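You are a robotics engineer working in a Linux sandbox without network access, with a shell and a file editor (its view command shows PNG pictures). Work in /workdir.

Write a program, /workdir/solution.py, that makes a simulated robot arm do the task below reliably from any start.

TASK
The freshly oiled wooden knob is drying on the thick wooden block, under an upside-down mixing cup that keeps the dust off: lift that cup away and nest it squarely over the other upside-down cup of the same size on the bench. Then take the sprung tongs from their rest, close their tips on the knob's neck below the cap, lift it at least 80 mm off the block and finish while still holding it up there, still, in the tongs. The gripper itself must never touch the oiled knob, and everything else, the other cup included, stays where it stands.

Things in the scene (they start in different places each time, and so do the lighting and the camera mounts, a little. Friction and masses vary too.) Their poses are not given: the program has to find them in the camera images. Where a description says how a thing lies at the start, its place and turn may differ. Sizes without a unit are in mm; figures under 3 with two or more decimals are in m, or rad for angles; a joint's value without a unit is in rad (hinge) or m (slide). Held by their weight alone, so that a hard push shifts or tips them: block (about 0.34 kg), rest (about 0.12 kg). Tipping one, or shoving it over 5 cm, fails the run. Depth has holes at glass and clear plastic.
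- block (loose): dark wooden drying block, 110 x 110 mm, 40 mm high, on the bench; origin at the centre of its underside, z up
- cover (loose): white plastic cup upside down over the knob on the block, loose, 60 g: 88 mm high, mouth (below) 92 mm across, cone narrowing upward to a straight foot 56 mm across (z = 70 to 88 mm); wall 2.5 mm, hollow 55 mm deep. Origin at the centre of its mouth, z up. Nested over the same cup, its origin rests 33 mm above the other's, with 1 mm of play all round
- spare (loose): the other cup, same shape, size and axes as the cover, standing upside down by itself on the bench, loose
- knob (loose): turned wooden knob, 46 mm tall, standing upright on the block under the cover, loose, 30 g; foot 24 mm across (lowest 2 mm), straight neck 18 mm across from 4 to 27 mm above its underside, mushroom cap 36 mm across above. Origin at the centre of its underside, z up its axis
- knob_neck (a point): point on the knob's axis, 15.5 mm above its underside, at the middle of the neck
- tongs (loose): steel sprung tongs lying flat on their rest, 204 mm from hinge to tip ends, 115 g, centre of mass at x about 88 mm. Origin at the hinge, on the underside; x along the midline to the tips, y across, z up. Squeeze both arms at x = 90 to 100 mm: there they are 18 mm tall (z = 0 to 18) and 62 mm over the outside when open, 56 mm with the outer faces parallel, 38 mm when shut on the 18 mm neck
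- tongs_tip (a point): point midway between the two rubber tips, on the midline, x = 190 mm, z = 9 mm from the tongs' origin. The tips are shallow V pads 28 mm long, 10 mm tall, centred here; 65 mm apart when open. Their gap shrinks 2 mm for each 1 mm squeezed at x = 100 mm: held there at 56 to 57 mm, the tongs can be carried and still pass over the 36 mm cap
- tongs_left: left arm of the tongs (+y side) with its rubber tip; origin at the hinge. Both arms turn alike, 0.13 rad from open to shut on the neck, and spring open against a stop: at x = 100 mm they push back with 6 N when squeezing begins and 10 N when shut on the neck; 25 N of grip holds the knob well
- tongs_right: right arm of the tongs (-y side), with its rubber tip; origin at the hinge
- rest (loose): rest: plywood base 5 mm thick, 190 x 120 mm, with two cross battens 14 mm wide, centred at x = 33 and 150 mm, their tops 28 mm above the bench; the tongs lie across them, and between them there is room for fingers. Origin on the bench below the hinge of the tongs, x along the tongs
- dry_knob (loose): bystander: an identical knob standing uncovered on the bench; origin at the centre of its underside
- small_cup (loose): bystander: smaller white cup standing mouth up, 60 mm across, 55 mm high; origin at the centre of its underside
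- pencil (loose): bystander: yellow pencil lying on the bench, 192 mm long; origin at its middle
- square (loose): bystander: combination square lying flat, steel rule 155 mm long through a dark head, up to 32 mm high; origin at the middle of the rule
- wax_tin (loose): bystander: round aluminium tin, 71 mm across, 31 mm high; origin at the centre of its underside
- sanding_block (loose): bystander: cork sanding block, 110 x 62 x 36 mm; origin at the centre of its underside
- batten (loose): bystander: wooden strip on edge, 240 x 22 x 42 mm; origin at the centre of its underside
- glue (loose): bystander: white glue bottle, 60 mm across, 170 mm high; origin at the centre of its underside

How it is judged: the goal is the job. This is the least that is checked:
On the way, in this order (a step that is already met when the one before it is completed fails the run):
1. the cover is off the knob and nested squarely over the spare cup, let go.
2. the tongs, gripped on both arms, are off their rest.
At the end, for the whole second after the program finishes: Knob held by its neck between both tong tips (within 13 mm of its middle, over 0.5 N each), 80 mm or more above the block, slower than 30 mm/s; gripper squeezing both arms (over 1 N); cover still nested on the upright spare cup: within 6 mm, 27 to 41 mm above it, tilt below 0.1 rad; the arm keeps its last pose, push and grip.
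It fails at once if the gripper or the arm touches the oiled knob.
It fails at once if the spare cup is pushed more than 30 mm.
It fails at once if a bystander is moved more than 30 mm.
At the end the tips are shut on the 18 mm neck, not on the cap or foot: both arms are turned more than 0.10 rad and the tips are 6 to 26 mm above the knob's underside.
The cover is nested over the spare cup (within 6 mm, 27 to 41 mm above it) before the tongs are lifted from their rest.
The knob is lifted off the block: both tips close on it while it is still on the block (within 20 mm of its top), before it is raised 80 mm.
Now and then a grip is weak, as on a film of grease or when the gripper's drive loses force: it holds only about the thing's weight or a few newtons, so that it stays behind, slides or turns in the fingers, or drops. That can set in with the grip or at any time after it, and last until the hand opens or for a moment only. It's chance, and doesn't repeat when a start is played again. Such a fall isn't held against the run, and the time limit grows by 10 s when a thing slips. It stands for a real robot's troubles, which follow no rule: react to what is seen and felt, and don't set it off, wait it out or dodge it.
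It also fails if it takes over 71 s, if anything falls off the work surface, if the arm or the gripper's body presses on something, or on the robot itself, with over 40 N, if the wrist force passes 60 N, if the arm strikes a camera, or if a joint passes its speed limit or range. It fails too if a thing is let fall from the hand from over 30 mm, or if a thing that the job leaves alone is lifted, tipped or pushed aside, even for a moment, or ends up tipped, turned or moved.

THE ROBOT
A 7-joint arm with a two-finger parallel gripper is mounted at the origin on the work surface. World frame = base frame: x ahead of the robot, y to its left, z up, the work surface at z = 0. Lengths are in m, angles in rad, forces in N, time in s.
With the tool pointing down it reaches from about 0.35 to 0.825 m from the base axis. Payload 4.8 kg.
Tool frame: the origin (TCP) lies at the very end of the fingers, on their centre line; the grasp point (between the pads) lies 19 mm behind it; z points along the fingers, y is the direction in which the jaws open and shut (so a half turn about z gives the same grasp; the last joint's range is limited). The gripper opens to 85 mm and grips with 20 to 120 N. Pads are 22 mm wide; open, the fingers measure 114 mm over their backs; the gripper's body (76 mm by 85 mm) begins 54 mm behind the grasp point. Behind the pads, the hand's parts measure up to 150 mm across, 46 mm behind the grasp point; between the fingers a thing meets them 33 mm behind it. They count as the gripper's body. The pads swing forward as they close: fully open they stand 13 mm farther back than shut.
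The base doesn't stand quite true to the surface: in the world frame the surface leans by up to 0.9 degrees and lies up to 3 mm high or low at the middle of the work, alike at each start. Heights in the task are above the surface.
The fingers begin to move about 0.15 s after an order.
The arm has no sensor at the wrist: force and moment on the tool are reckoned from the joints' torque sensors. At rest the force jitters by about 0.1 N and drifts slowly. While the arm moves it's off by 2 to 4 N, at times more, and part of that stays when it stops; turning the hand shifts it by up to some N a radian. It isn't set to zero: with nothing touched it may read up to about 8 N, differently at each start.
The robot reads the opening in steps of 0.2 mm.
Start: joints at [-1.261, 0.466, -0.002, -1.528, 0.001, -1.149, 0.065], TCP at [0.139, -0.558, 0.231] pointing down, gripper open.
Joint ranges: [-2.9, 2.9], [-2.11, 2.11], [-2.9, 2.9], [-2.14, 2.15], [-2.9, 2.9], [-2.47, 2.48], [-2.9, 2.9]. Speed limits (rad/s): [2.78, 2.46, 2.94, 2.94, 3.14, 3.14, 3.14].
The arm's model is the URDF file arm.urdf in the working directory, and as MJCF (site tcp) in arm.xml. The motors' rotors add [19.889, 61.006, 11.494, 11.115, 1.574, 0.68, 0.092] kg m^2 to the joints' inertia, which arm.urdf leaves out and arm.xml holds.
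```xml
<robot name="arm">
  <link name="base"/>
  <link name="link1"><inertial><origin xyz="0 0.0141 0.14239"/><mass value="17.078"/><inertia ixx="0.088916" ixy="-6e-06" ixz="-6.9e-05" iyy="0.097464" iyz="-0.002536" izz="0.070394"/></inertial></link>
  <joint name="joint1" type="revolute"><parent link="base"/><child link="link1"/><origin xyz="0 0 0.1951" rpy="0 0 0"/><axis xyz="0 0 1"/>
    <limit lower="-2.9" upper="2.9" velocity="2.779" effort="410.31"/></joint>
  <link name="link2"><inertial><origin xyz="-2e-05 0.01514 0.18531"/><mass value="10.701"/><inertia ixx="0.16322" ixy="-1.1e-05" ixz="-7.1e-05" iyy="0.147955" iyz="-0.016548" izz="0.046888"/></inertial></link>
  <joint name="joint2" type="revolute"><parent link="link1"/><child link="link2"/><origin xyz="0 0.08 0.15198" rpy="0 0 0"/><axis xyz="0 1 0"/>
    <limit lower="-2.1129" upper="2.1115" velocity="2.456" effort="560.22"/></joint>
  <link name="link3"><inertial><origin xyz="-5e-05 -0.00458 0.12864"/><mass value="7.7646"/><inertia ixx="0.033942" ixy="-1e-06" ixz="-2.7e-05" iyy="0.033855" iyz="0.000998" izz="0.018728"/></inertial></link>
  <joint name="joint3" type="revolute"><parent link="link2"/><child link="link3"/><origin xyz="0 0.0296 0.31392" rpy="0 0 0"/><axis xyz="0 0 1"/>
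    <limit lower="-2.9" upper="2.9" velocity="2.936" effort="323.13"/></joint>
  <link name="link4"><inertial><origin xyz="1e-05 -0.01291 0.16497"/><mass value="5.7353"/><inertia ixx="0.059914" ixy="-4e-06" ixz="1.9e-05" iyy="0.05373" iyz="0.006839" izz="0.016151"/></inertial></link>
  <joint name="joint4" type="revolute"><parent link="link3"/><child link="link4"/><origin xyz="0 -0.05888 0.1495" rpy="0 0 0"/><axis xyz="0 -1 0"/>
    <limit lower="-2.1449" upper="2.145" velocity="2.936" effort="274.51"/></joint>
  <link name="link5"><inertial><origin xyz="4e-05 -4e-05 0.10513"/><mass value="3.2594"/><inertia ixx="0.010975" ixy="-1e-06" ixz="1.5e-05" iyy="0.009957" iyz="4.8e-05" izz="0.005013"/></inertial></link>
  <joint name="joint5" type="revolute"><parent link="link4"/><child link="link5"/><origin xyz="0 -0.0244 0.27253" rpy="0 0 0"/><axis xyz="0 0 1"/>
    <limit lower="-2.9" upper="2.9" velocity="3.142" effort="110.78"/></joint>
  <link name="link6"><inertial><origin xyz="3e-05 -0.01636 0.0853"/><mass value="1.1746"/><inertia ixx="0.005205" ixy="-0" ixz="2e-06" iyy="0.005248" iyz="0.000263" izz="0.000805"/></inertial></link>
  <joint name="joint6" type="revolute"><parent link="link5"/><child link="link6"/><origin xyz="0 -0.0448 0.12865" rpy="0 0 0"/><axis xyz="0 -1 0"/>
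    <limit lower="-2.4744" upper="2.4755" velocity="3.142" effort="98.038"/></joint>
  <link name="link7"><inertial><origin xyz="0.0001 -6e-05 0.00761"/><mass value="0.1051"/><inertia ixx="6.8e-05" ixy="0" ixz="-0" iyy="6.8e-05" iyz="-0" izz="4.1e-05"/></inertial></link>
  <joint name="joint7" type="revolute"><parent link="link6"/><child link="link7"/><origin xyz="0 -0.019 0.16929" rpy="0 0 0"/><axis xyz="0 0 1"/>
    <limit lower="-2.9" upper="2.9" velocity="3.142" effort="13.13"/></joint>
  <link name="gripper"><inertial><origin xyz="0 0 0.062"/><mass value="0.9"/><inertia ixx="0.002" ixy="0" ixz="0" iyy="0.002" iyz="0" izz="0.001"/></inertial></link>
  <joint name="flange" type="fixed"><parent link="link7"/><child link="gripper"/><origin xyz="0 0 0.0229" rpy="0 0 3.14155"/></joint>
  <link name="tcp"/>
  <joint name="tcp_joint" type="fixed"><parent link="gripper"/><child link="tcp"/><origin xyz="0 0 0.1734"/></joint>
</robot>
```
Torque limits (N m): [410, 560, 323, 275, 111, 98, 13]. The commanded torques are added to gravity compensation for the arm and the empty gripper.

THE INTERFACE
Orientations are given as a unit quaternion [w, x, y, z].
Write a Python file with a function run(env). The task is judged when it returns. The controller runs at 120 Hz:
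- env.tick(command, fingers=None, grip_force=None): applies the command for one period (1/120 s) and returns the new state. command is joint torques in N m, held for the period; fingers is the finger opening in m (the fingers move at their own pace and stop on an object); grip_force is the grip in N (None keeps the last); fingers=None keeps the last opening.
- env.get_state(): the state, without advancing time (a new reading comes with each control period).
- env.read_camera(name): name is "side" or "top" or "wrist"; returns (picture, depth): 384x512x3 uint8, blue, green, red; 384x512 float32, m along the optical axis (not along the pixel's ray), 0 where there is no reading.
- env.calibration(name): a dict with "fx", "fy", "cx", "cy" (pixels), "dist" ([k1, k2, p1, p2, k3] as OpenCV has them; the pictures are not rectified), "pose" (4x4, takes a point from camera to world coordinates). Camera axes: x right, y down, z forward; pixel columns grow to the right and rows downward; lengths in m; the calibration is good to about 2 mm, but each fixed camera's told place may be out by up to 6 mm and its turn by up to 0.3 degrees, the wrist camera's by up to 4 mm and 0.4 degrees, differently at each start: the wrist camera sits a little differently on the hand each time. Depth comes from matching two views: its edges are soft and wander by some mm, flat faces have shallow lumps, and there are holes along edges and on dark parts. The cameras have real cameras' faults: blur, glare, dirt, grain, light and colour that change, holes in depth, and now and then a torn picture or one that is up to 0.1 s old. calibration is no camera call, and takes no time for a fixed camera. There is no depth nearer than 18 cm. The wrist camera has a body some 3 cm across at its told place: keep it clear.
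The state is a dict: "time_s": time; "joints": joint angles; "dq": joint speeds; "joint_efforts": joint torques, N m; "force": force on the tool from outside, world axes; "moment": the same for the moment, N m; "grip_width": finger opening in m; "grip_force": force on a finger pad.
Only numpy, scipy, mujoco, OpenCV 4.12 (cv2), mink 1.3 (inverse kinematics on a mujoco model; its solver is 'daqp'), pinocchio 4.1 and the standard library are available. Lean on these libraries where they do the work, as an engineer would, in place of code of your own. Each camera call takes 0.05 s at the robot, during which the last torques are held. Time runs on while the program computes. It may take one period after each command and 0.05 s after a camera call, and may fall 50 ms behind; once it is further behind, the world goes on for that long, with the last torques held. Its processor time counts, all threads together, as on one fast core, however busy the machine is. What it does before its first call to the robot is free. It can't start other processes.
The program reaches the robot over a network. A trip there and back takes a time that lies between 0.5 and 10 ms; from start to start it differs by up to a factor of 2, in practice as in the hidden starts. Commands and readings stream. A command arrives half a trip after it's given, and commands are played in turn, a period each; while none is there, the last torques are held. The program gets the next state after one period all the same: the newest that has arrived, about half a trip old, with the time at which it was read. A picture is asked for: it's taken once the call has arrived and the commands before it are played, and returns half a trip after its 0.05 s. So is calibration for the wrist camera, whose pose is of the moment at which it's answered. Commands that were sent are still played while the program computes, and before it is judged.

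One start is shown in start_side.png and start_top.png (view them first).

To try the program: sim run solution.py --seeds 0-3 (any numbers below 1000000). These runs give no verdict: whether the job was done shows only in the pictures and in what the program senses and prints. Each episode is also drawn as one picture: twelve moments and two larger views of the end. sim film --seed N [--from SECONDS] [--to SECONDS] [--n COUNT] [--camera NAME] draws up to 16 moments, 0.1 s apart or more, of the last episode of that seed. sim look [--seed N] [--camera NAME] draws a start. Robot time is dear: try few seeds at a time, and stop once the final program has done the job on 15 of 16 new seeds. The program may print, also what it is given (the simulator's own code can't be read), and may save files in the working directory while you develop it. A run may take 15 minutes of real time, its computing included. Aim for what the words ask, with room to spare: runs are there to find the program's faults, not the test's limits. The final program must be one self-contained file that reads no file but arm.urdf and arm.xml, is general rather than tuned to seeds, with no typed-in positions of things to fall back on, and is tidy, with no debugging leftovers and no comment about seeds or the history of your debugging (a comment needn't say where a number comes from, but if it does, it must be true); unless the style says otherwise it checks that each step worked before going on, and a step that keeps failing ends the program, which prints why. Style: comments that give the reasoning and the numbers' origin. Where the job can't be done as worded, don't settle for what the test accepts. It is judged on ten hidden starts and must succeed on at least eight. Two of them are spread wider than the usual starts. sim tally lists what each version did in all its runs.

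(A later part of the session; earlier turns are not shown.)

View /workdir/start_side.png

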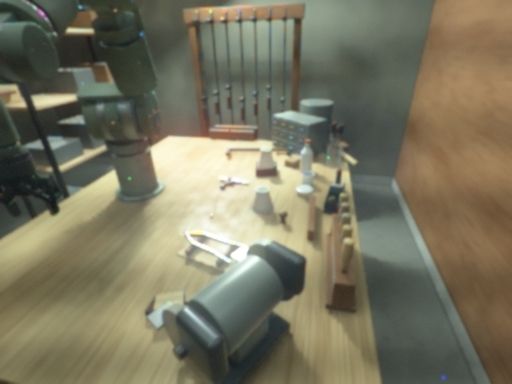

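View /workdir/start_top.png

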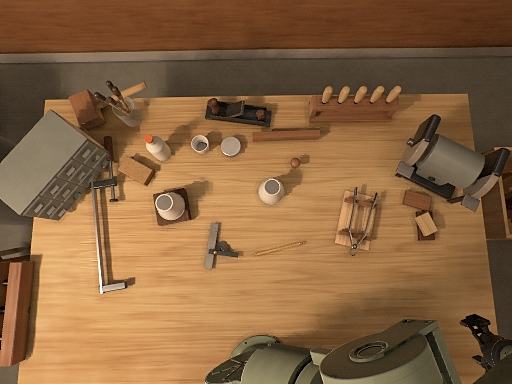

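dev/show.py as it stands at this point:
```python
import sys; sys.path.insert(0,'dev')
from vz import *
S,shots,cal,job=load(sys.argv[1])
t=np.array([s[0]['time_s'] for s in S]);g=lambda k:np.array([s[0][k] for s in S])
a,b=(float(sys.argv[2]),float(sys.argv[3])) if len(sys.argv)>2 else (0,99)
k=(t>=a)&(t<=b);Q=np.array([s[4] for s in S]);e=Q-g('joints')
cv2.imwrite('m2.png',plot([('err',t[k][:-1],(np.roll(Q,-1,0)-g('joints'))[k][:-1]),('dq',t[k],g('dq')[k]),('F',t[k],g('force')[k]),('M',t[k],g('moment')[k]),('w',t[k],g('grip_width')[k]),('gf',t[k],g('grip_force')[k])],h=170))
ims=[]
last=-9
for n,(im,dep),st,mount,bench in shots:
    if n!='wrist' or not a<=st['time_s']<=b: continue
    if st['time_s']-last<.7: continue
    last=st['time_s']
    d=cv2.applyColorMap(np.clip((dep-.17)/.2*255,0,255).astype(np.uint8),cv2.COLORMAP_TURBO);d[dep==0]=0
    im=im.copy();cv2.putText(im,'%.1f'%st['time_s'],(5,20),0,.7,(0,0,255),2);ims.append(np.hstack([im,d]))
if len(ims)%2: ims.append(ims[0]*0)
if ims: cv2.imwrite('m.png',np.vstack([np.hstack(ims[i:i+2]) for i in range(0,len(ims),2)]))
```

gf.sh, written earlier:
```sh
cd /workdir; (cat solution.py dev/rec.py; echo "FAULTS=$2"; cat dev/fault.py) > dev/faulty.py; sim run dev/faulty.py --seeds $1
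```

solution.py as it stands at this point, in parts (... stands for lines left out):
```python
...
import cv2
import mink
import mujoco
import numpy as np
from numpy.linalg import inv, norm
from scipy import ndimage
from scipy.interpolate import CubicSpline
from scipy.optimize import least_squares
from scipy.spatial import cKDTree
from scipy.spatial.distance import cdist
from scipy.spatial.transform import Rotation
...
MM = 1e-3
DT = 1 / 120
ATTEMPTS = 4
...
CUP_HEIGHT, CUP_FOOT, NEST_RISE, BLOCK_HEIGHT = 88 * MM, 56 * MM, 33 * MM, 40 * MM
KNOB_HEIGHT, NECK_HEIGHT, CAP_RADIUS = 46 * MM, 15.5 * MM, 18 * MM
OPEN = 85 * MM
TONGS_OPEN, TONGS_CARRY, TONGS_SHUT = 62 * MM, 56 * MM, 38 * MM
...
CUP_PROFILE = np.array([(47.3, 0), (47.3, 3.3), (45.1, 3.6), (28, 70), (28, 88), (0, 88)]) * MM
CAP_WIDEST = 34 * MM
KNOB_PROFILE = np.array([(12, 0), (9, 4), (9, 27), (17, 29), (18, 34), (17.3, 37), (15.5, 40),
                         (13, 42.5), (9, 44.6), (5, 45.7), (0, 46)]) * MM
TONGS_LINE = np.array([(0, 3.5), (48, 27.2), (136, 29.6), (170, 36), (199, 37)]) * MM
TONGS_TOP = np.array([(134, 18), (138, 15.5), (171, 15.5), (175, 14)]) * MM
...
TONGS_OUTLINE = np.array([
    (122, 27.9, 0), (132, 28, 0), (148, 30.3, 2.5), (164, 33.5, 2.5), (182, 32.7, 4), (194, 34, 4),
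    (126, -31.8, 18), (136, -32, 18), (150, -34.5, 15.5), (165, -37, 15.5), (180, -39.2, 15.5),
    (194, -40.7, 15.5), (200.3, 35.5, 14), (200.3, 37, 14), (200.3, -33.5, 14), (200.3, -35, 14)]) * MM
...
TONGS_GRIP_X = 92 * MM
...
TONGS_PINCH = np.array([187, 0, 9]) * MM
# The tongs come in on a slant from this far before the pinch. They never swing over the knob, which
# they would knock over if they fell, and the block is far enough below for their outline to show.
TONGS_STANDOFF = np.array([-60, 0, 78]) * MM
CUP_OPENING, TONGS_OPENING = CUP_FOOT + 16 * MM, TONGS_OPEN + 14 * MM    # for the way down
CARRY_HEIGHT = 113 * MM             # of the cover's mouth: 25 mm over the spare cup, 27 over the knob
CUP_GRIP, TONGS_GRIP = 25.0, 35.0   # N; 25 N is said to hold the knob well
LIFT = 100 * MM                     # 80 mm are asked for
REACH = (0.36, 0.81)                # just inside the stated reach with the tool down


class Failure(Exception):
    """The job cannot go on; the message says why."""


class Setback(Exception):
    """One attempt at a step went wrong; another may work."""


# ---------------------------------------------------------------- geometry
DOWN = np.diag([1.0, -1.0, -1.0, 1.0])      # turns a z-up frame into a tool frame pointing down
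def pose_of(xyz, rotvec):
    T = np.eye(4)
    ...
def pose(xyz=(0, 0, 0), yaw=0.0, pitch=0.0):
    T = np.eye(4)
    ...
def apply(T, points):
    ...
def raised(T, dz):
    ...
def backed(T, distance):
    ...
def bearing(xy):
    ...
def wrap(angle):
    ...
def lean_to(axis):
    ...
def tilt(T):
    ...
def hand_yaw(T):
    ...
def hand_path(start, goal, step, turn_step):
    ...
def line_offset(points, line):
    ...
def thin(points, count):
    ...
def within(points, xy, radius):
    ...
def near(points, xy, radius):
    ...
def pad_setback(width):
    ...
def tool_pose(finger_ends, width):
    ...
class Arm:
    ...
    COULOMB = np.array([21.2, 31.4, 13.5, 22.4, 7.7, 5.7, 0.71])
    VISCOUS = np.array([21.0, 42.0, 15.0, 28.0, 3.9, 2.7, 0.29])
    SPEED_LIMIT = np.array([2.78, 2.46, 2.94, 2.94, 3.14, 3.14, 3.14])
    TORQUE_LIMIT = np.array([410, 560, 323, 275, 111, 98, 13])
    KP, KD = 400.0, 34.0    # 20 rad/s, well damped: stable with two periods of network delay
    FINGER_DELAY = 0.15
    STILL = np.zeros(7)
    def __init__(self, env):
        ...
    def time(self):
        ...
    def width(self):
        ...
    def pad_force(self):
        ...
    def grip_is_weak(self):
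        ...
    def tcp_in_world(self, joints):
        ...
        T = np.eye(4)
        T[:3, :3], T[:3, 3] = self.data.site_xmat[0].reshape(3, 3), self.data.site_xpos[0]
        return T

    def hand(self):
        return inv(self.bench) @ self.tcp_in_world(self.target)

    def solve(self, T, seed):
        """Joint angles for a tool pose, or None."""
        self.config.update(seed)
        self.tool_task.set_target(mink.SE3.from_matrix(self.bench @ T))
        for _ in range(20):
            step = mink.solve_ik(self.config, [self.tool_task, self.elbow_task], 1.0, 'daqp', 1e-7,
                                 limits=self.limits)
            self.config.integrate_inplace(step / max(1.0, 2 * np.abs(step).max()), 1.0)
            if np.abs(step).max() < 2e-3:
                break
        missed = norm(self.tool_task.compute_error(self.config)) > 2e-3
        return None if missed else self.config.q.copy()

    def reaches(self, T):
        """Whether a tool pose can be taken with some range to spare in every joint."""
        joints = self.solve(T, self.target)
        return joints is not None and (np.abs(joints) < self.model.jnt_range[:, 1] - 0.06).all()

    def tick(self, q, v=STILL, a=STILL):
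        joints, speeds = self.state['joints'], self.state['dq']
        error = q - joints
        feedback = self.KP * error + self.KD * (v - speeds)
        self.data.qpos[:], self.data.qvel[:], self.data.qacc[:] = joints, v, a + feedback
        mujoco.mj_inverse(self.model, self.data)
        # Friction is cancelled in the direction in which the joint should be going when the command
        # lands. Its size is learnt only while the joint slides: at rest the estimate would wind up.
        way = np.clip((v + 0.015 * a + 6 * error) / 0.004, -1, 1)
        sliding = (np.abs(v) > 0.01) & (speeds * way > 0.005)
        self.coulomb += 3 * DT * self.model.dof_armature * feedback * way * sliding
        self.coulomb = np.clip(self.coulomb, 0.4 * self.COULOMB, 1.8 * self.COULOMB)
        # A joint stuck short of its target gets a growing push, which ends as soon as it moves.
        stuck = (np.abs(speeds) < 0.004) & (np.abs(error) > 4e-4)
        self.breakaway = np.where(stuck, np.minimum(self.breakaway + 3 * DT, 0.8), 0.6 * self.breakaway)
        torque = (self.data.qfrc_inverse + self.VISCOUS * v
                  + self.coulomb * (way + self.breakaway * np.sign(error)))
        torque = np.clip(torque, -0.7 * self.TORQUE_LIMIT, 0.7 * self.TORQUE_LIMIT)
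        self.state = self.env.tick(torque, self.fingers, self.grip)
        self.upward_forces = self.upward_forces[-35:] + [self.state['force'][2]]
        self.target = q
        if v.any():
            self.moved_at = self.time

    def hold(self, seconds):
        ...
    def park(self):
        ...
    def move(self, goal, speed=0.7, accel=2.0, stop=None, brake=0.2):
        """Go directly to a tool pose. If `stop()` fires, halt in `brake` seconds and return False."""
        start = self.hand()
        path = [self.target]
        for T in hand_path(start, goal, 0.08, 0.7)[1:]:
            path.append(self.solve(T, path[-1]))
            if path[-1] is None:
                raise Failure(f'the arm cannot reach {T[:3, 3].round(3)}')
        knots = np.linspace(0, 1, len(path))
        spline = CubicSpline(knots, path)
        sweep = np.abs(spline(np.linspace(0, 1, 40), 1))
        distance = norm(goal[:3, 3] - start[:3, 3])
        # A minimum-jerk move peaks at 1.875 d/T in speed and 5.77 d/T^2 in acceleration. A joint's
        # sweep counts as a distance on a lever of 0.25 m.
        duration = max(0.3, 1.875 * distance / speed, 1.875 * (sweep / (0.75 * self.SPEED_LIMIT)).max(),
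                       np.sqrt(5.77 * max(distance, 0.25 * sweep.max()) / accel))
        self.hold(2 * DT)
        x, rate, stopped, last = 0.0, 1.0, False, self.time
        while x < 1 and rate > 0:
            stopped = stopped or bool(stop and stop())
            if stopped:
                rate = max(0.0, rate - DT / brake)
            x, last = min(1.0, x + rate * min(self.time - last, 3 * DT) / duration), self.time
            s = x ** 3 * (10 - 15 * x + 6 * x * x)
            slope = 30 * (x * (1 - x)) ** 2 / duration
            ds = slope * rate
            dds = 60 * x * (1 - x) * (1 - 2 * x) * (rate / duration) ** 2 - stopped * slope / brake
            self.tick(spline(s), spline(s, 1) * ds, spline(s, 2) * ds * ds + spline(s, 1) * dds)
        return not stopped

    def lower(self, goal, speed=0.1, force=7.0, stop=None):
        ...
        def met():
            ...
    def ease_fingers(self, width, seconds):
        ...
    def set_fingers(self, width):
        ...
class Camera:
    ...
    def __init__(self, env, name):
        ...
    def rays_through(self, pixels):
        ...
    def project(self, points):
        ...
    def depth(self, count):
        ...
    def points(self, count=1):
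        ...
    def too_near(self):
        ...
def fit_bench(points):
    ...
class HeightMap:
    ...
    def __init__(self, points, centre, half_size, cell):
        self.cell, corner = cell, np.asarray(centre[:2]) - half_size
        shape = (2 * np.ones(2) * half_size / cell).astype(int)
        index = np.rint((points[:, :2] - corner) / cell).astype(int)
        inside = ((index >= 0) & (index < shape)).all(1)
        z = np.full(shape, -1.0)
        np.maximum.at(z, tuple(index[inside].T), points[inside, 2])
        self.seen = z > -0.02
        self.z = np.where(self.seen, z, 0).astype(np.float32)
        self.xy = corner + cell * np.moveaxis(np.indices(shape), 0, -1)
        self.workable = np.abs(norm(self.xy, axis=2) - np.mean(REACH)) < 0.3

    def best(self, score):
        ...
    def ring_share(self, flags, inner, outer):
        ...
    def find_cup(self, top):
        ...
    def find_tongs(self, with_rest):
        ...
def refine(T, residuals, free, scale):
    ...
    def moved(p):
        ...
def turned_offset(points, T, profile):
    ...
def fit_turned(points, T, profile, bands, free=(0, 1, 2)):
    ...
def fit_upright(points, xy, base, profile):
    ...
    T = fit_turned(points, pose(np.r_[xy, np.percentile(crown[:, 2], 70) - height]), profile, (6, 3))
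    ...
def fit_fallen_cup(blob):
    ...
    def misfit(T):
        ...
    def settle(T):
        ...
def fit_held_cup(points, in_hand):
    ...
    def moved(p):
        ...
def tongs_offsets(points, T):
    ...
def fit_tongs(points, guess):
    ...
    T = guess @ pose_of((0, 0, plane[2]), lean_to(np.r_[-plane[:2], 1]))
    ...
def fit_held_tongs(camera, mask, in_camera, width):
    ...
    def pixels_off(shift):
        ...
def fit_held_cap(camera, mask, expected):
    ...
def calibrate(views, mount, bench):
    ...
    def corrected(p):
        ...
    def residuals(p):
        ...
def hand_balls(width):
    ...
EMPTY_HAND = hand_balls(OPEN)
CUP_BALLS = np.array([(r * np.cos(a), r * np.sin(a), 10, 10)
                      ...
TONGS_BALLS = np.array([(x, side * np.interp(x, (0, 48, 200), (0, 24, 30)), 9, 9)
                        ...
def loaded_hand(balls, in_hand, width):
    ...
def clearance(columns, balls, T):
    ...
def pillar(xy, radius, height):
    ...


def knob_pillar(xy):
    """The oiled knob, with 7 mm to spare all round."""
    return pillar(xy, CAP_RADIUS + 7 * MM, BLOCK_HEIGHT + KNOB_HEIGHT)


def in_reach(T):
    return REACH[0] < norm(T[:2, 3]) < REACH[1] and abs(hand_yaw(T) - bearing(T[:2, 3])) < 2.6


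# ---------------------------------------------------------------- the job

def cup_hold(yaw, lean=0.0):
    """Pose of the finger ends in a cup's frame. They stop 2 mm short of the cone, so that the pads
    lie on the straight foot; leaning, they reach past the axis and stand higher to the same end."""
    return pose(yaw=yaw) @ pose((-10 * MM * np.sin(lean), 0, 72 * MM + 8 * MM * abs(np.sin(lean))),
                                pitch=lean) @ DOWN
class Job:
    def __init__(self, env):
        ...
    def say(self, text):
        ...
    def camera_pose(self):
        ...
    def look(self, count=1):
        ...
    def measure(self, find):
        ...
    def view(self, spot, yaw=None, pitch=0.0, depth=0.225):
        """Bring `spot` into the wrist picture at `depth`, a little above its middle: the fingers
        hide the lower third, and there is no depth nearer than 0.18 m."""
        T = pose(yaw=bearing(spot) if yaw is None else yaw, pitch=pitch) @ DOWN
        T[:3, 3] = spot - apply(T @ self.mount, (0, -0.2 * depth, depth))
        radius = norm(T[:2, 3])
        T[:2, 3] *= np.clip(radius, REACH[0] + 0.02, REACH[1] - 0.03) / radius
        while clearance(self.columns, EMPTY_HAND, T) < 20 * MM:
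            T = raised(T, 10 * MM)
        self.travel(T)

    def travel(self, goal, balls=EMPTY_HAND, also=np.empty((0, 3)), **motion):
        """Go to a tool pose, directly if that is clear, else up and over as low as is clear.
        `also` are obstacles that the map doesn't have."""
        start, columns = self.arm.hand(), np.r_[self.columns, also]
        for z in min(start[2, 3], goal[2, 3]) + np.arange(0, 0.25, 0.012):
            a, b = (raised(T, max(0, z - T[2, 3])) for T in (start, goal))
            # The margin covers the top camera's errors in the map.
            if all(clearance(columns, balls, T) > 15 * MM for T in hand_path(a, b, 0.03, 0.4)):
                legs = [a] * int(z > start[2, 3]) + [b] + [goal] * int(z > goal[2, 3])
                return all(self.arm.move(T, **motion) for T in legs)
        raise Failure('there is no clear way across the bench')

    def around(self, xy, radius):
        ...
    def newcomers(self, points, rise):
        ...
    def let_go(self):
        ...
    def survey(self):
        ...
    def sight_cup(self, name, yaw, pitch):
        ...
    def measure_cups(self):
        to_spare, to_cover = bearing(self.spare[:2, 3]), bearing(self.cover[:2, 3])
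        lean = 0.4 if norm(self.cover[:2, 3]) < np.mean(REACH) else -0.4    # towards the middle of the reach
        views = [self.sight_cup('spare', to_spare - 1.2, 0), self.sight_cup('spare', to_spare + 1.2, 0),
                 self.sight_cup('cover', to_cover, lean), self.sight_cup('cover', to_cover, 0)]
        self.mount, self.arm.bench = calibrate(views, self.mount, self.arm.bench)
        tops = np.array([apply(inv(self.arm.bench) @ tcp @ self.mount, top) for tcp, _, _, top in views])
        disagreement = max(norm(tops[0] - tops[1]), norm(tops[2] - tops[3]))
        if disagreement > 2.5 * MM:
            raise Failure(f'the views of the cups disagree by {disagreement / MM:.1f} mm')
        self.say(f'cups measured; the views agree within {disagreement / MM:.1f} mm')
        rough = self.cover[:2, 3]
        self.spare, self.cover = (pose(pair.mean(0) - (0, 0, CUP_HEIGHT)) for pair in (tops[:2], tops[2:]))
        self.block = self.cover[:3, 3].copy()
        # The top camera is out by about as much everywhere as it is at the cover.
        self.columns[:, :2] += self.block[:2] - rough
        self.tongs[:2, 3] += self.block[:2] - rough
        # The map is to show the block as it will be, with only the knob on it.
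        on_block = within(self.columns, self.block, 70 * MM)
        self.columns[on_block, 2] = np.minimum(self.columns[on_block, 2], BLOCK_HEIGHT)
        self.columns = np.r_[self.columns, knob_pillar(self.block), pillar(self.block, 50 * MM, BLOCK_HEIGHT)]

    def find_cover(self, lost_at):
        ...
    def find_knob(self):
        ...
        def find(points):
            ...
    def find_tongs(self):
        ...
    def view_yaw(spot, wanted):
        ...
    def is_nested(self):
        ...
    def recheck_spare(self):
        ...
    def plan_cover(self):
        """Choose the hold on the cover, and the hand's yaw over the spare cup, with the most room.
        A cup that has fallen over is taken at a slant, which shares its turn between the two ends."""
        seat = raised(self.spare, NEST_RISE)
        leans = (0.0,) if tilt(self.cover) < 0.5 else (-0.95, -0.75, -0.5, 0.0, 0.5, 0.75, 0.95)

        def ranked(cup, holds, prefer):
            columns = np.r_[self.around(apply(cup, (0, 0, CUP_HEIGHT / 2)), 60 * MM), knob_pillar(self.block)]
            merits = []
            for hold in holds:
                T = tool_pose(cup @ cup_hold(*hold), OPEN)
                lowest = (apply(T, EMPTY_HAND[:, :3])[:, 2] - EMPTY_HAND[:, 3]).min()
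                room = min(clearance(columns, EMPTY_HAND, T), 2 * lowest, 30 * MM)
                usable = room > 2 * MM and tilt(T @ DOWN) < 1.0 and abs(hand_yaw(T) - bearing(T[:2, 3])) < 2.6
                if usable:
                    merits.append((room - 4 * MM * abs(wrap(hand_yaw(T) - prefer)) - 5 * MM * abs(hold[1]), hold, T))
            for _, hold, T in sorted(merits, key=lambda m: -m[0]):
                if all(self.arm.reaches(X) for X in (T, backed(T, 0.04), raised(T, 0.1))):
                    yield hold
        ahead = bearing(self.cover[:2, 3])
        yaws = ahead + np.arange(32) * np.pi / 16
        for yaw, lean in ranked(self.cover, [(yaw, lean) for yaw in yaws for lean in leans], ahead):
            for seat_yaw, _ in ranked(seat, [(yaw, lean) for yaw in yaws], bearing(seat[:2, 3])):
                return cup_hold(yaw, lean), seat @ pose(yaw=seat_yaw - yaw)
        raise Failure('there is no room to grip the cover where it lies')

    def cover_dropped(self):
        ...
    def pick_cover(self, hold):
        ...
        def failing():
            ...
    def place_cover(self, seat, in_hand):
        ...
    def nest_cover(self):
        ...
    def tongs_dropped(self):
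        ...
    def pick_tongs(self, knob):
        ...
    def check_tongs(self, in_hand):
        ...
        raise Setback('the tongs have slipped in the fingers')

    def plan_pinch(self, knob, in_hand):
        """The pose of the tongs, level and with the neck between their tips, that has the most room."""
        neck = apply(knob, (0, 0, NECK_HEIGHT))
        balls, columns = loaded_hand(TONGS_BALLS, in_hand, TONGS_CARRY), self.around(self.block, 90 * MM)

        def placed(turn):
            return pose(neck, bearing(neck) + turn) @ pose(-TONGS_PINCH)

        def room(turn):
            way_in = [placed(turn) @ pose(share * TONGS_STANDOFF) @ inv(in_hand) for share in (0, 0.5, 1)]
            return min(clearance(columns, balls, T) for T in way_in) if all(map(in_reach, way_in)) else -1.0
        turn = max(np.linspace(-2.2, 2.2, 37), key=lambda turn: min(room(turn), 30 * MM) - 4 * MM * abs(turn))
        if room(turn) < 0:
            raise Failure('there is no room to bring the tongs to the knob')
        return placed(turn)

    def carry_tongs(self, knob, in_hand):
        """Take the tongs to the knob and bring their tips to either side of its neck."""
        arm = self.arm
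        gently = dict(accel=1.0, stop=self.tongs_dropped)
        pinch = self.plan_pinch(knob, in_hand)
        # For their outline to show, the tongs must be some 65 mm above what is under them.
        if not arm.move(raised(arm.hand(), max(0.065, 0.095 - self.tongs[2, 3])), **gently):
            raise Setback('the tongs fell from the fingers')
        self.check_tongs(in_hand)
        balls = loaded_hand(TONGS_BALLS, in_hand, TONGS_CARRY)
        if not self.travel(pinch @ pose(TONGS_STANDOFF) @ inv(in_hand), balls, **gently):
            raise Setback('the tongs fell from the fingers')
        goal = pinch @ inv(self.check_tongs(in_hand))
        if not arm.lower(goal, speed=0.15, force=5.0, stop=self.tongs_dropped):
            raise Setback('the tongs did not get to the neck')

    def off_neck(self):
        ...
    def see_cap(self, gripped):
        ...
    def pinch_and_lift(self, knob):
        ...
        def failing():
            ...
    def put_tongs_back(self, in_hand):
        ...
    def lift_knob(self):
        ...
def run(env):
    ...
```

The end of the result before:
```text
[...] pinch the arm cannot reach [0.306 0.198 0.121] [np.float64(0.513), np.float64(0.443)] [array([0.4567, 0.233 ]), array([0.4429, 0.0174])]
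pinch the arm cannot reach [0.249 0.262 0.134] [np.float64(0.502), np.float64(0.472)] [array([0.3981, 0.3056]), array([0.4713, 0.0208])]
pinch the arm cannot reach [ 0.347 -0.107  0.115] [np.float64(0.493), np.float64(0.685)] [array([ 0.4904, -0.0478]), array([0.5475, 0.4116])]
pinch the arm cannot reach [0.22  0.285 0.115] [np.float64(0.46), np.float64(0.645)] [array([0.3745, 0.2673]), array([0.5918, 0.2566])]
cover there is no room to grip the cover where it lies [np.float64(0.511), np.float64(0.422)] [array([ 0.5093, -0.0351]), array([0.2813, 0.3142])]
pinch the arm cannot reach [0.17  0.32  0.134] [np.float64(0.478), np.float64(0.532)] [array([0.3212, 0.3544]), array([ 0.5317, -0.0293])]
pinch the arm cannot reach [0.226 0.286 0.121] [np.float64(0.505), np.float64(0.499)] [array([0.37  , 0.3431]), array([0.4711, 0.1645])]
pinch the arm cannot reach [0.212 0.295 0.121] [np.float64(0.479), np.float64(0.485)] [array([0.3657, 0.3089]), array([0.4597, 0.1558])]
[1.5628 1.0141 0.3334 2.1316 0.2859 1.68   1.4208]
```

```bash
cd /workdir; python - <<'E'
s=open('solution.py').read()
def rep(a,b):
    global s
    assert s.count(a)==1,(s.count(a),a)
    s=s.replace(a,b)
def between(a,b,new):
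    global s
    i=s.index(a);j=s.index(b,i);s=s[:i]+new+s[j:]
between("def in_reach(T):","# ---------------------------------------------------------------- the job","")
between("REACH = (0.36","\n\nclass Failure","MID_REACH = 0.59                    # halfway between the stated 0.35 and 0.825 m\n")
s=s.replace("np.mean(REACH)","MID_REACH")
rep('''    def solve(self, T, seed):
        """Joint angles for a tool pose, or None."""''','''    def solve(self, T, seed, tolerance=2 * MM):
        """Joint angles that come within `tolerance` of a tool pose, or None."""''')
rep("compute_error(self.config)) > 2e-3","compute_error(self.config)) > tolerance")
between("    def reaches(self, T):","    def tick(self, q,",'''    def reaches(self, T):
        """Whether a tool pose can be taken with some range to spare in every joint. Near the bench,
        the elbow's range ends some 7 cm before the stated inner reach."""
        if abs(hand_yaw(T) - bearing(T[:2, 3])) > 2.6:
            return False
        joints = self.solve(T, self.target)
        return joints is not None and (np.abs(joints) < self.model.jnt_range[:, 1] - 0.05).all()

''')
rep('''        for T in hand_path(start, goal, 0.08, 0.7)[1:]:
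            path.append(self.solve(T, path[-1]))
''','''        *between, last = hand_path(start, goal, 0.08, 0.7)[1:]
        # On the way, the path may give a little where it grazes the inner reach.
        for T, tolerance in [(T, 10 * MM) for T in between] + [(last, 2 * MM)]:
            path.append(self.solve(T, path[-1], tolerance))
''')
rep("x, rate, stopped, last = 0.0, 1.0, False, self.time","x, rate, stopped, then = 0.0, 1.0, False, self.time")
rep("x, last = min(1.0, x + rate * min(self.time - last,","x, then = min(1.0, x + rate * min(self.time - then,")
between("        radius = norm(T[:2, 3])\n","    def travel",'''        while clearance(self.columns, EMPTY_HAND, T) < 20 * MM:
            T = raised(T, 10 * MM)
        # The picture is wide, so the hand may stand some way off where the reach asks for it.
        for _ in range(12):
            if self.arm.reaches(T):
                break
            T[:2, 3] *= 1 + 0.015 * np.sign(MID_REACH - norm(T[:2, 3])) / norm(T[:2, 3])
        self.travel(T)

''')
rep('''                usable = room > 2 * MM and tilt(T @ DOWN) < 1.0 and abs(hand_yaw(T) - bearing(T[:2, 3])) < 2.6
                if usable:
''','''                if room > 2 * MM and tilt(T @ DOWN) < 1.0:
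''')
between("        def placed(turn):","    def carry_tongs",'''        options = []
        for turn in np.linspace(-2.2, 2.2, 37):
            pinch = pose(neck, bearing(neck) + turn) @ pose(-TONGS_PINCH)
            way_in = [pinch @ pose(share * TONGS_STANDOFF) @ inv(in_hand) for share in (0, 0.5, 1)]
            room = min(clearance(columns, balls, T) for T in way_in)
            if room > 0:
                options.append((min(room, 30 * MM) - 4 * MM * abs(turn), pinch, way_in))
        for _, pinch, way_in in sorted(options, key=lambda option: -option[0]):
            if all(map(self.arm.reaches, way_in[::-1])):
                return pinch
        raise Failure('there is no room to bring the tongs to the knob')

''')
rep("self.around(self.block, 90 * MM)\n\n","self.around(self.block, 90 * MM)\n")
open('solution.py','w').write(s)
E
sed -i 's/np.mean(REACH)/MID_REACH/; s/range(60)/range(120)/' dev/t6.py; time python dev/t6.py
```

```text
cover there is no room to grip the cover where it lies [np.float64(0.637), np.float64(0.422)] [array([0.5133, 0.3774]), array([0.2853, 0.3115])]
cover there is no room to grip the cover where it lies [np.float64(0.511), np.float64(0.422)] [array([ 0.5093, -0.0351]), array([0.2813, 0.3142])]
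cover there is no room to grip the cover where it lies [np.float64(0.622), np.float64(0.421)] [array([0.5543, 0.2825]), array([0.3431, 0.2439])]
[1.2606 1.0593 0.0015 2.0946 0.1439 1.7025 2.0223]

real	1m7.022s
user	1m7.179s
sys	0m0.427s
```

```bash
cd /workdir; python - <<'E'
s=open('solution.py').read()
def rep(a,b):
    global s
    assert s.count(a)==1,(s.count(a),a)
    s=s.replace(a,b)
rep("""        A cup that has fallen over is taken at a slant, which shares its turn between the two ends.\"\"\"""","""        If it can't be held along its axis, as when it has fallen over, it is held at a slant, which
        shares the hand's lean between picking and placing.\"\"\"""")
rep("        leans = (0.0,) if tilt(self.cover) < 0.5 else (-0.95, -0.75, -0.5, 0.0, 0.5, 0.75, 0.95)\n","")
rep("""        for yaw, lean in ranked(self.cover, [(yaw, lean) for yaw in yaws for lean in leans], ahead):
            for seat_yaw, _ in ranked(seat, [(yaw, lean) for yaw in yaws], bearing(seat[:2, 3])):
                return cup_hold(yaw, lean), seat @ pose(yaw=seat_yaw - yaw)
""","""        for leans in ((0.0,), (-0.95, -0.75, -0.4, 0.4, 0.75, 0.95)):
            for yaw, lean in ranked(self.cover, [(yaw, lean) for yaw in yaws for lean in leans], ahead):
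                for seat_yaw, _ in ranked(seat, [(yaw, lean) for yaw in yaws], bearing(seat[:2, 3])):
                    return cup_hold(yaw, lean), seat @ pose(yaw=seat_yaw - yaw)
""")
rep("""                T = tool_pose(cup @ cup_hold(*hold), OPEN)
""","""                T = tool_pose(cup @ cup_hold(*hold), OPEN)
                if tilt(T @ DOWN) > 1.0:
                    continue
""")
rep("if room > 2 * MM and tilt(T @ DOWN) < 1.0:","if room > 2 * MM:")
open('solution.py','w').write(s)
E
python dev/t6.py
bash dev/gf.sh 14 "[('tongs',2.0,.25,.012)]"; bash dev/gf.sh 15 "[('knob',0.02,.25,.016)]"
(cat solution.py dev/rec.py; cat <<'E'
_chk=Job.check_tongs; _n=[0]
def _c(s,ih):
    _n[0]+=1
    if _n[0]==2: raise Setback('pretend slip')
    return _chk(s,ih)
Job.check_tongs=_c
FAULTS=[('cover',1.25,.25,.006)]
E
cat dev/fault.py) > dev/faulty.py; sim run dev/faulty.py --seeds 16
```

```text
[1.2606 1.0593 0.0015 2.0946 0.568  1.7102 2.0577]
seed 14: ran (30.58 s, 0.5 s of it while the program computed)
  peaks (forces smoothed over 0.04 s; joint_speed as a share of its limit): {'wrist_N': 6.96, 'joint_speed': 0.74}
  printed:
      0.0 s  survey scores: cover 0.93, spare 0.90, tongs 0.27
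      8.5 s  cups measured; the views agree within 0.1 mm
     16.4 s  cover nested, [-0.2 -0.4 33. ] mm from the spare cup
     19.2 s  tongs at [ 0.393 -0.228  0.028], yaw -0.15, tilt 0.03
       FAULT tongs 23.41 [ 0.485 -0.242  0.144]
     23.8 s  the tongs fell from the fingers
     28.8 s  tongs at [ 0.425 -0.172  0.004], yaw 0.27, tilt 0.05
     28.8 s  stopped: there is no room for the fingers beside the tongs
    log data/r137079.pkl
seed 14 drawn, picture: /workdir/pics/film_22_14.png
1 run
seed 15: ran (44.9 s, 0.31 s of it while the program computed)
  peaks (forces smoothed over 0.04 s; joint_speed as a share of its limit): {'wrist_N': 6.5, 'joint_speed': 0.74}
  printed:
      0.0 s  survey scores: cover 0.95, spare 0.97, tongs 0.28
      8.3 s  cups measured; the views agree within 0.2 mm
     16.1 s  cover nested, [ 0.1 -0.3 33. ] mm from the spare cup
     18.7 s  tongs at [ 0.362 -0.334  0.028], yaw -0.39, tilt 0.03
       FAULT knob 26.13 [ 0.497 -0.023  0.039]
     26.5 s  the knob slipped
     34.8 s  tongs at [ 0.362 -0.334  0.028], yaw -0.39, tilt 0.03
     43.5 s  done: the knob is held 95 mm above the block
    log data/r769962.pkl
seed 15 drawn, picture: /workdir/pics/film_23_15.png
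1 run
seed 16: ran (17.99 s, 0.42 s of it while the program computed)
  peaks (forces smoothed over 0.04 s; joint_speed as a share of its limit): {'wrist_N': 7.4, 'joint_speed': 0.75}
  printed:
      0.0 s  survey scores: cover 0.92, spare 0.93, tongs 0.30
      8.6 s  cups measured; the views agree within 0.2 mm
       FAULT cover 11.68 [0.659 0.12  0.181]
     12.4 s  the cover fell from the fingers
     15.6 s  cover found at [0.73  0.026 0.045], tilted 1.78 rad
     16.4 s  stopped: there is no room to grip the cover where it lies
    log data/r116393.pkl
seed 16 drawn, picture: /workdir/pics/film_24_16.png
1 run
```

```bash
cd /workdir; python dev/show.py 137079 23 30; cp m.png m3.png; python dev/show.py 116393 12 30
```

View /workdir/m3.png

View /workdir/m.png

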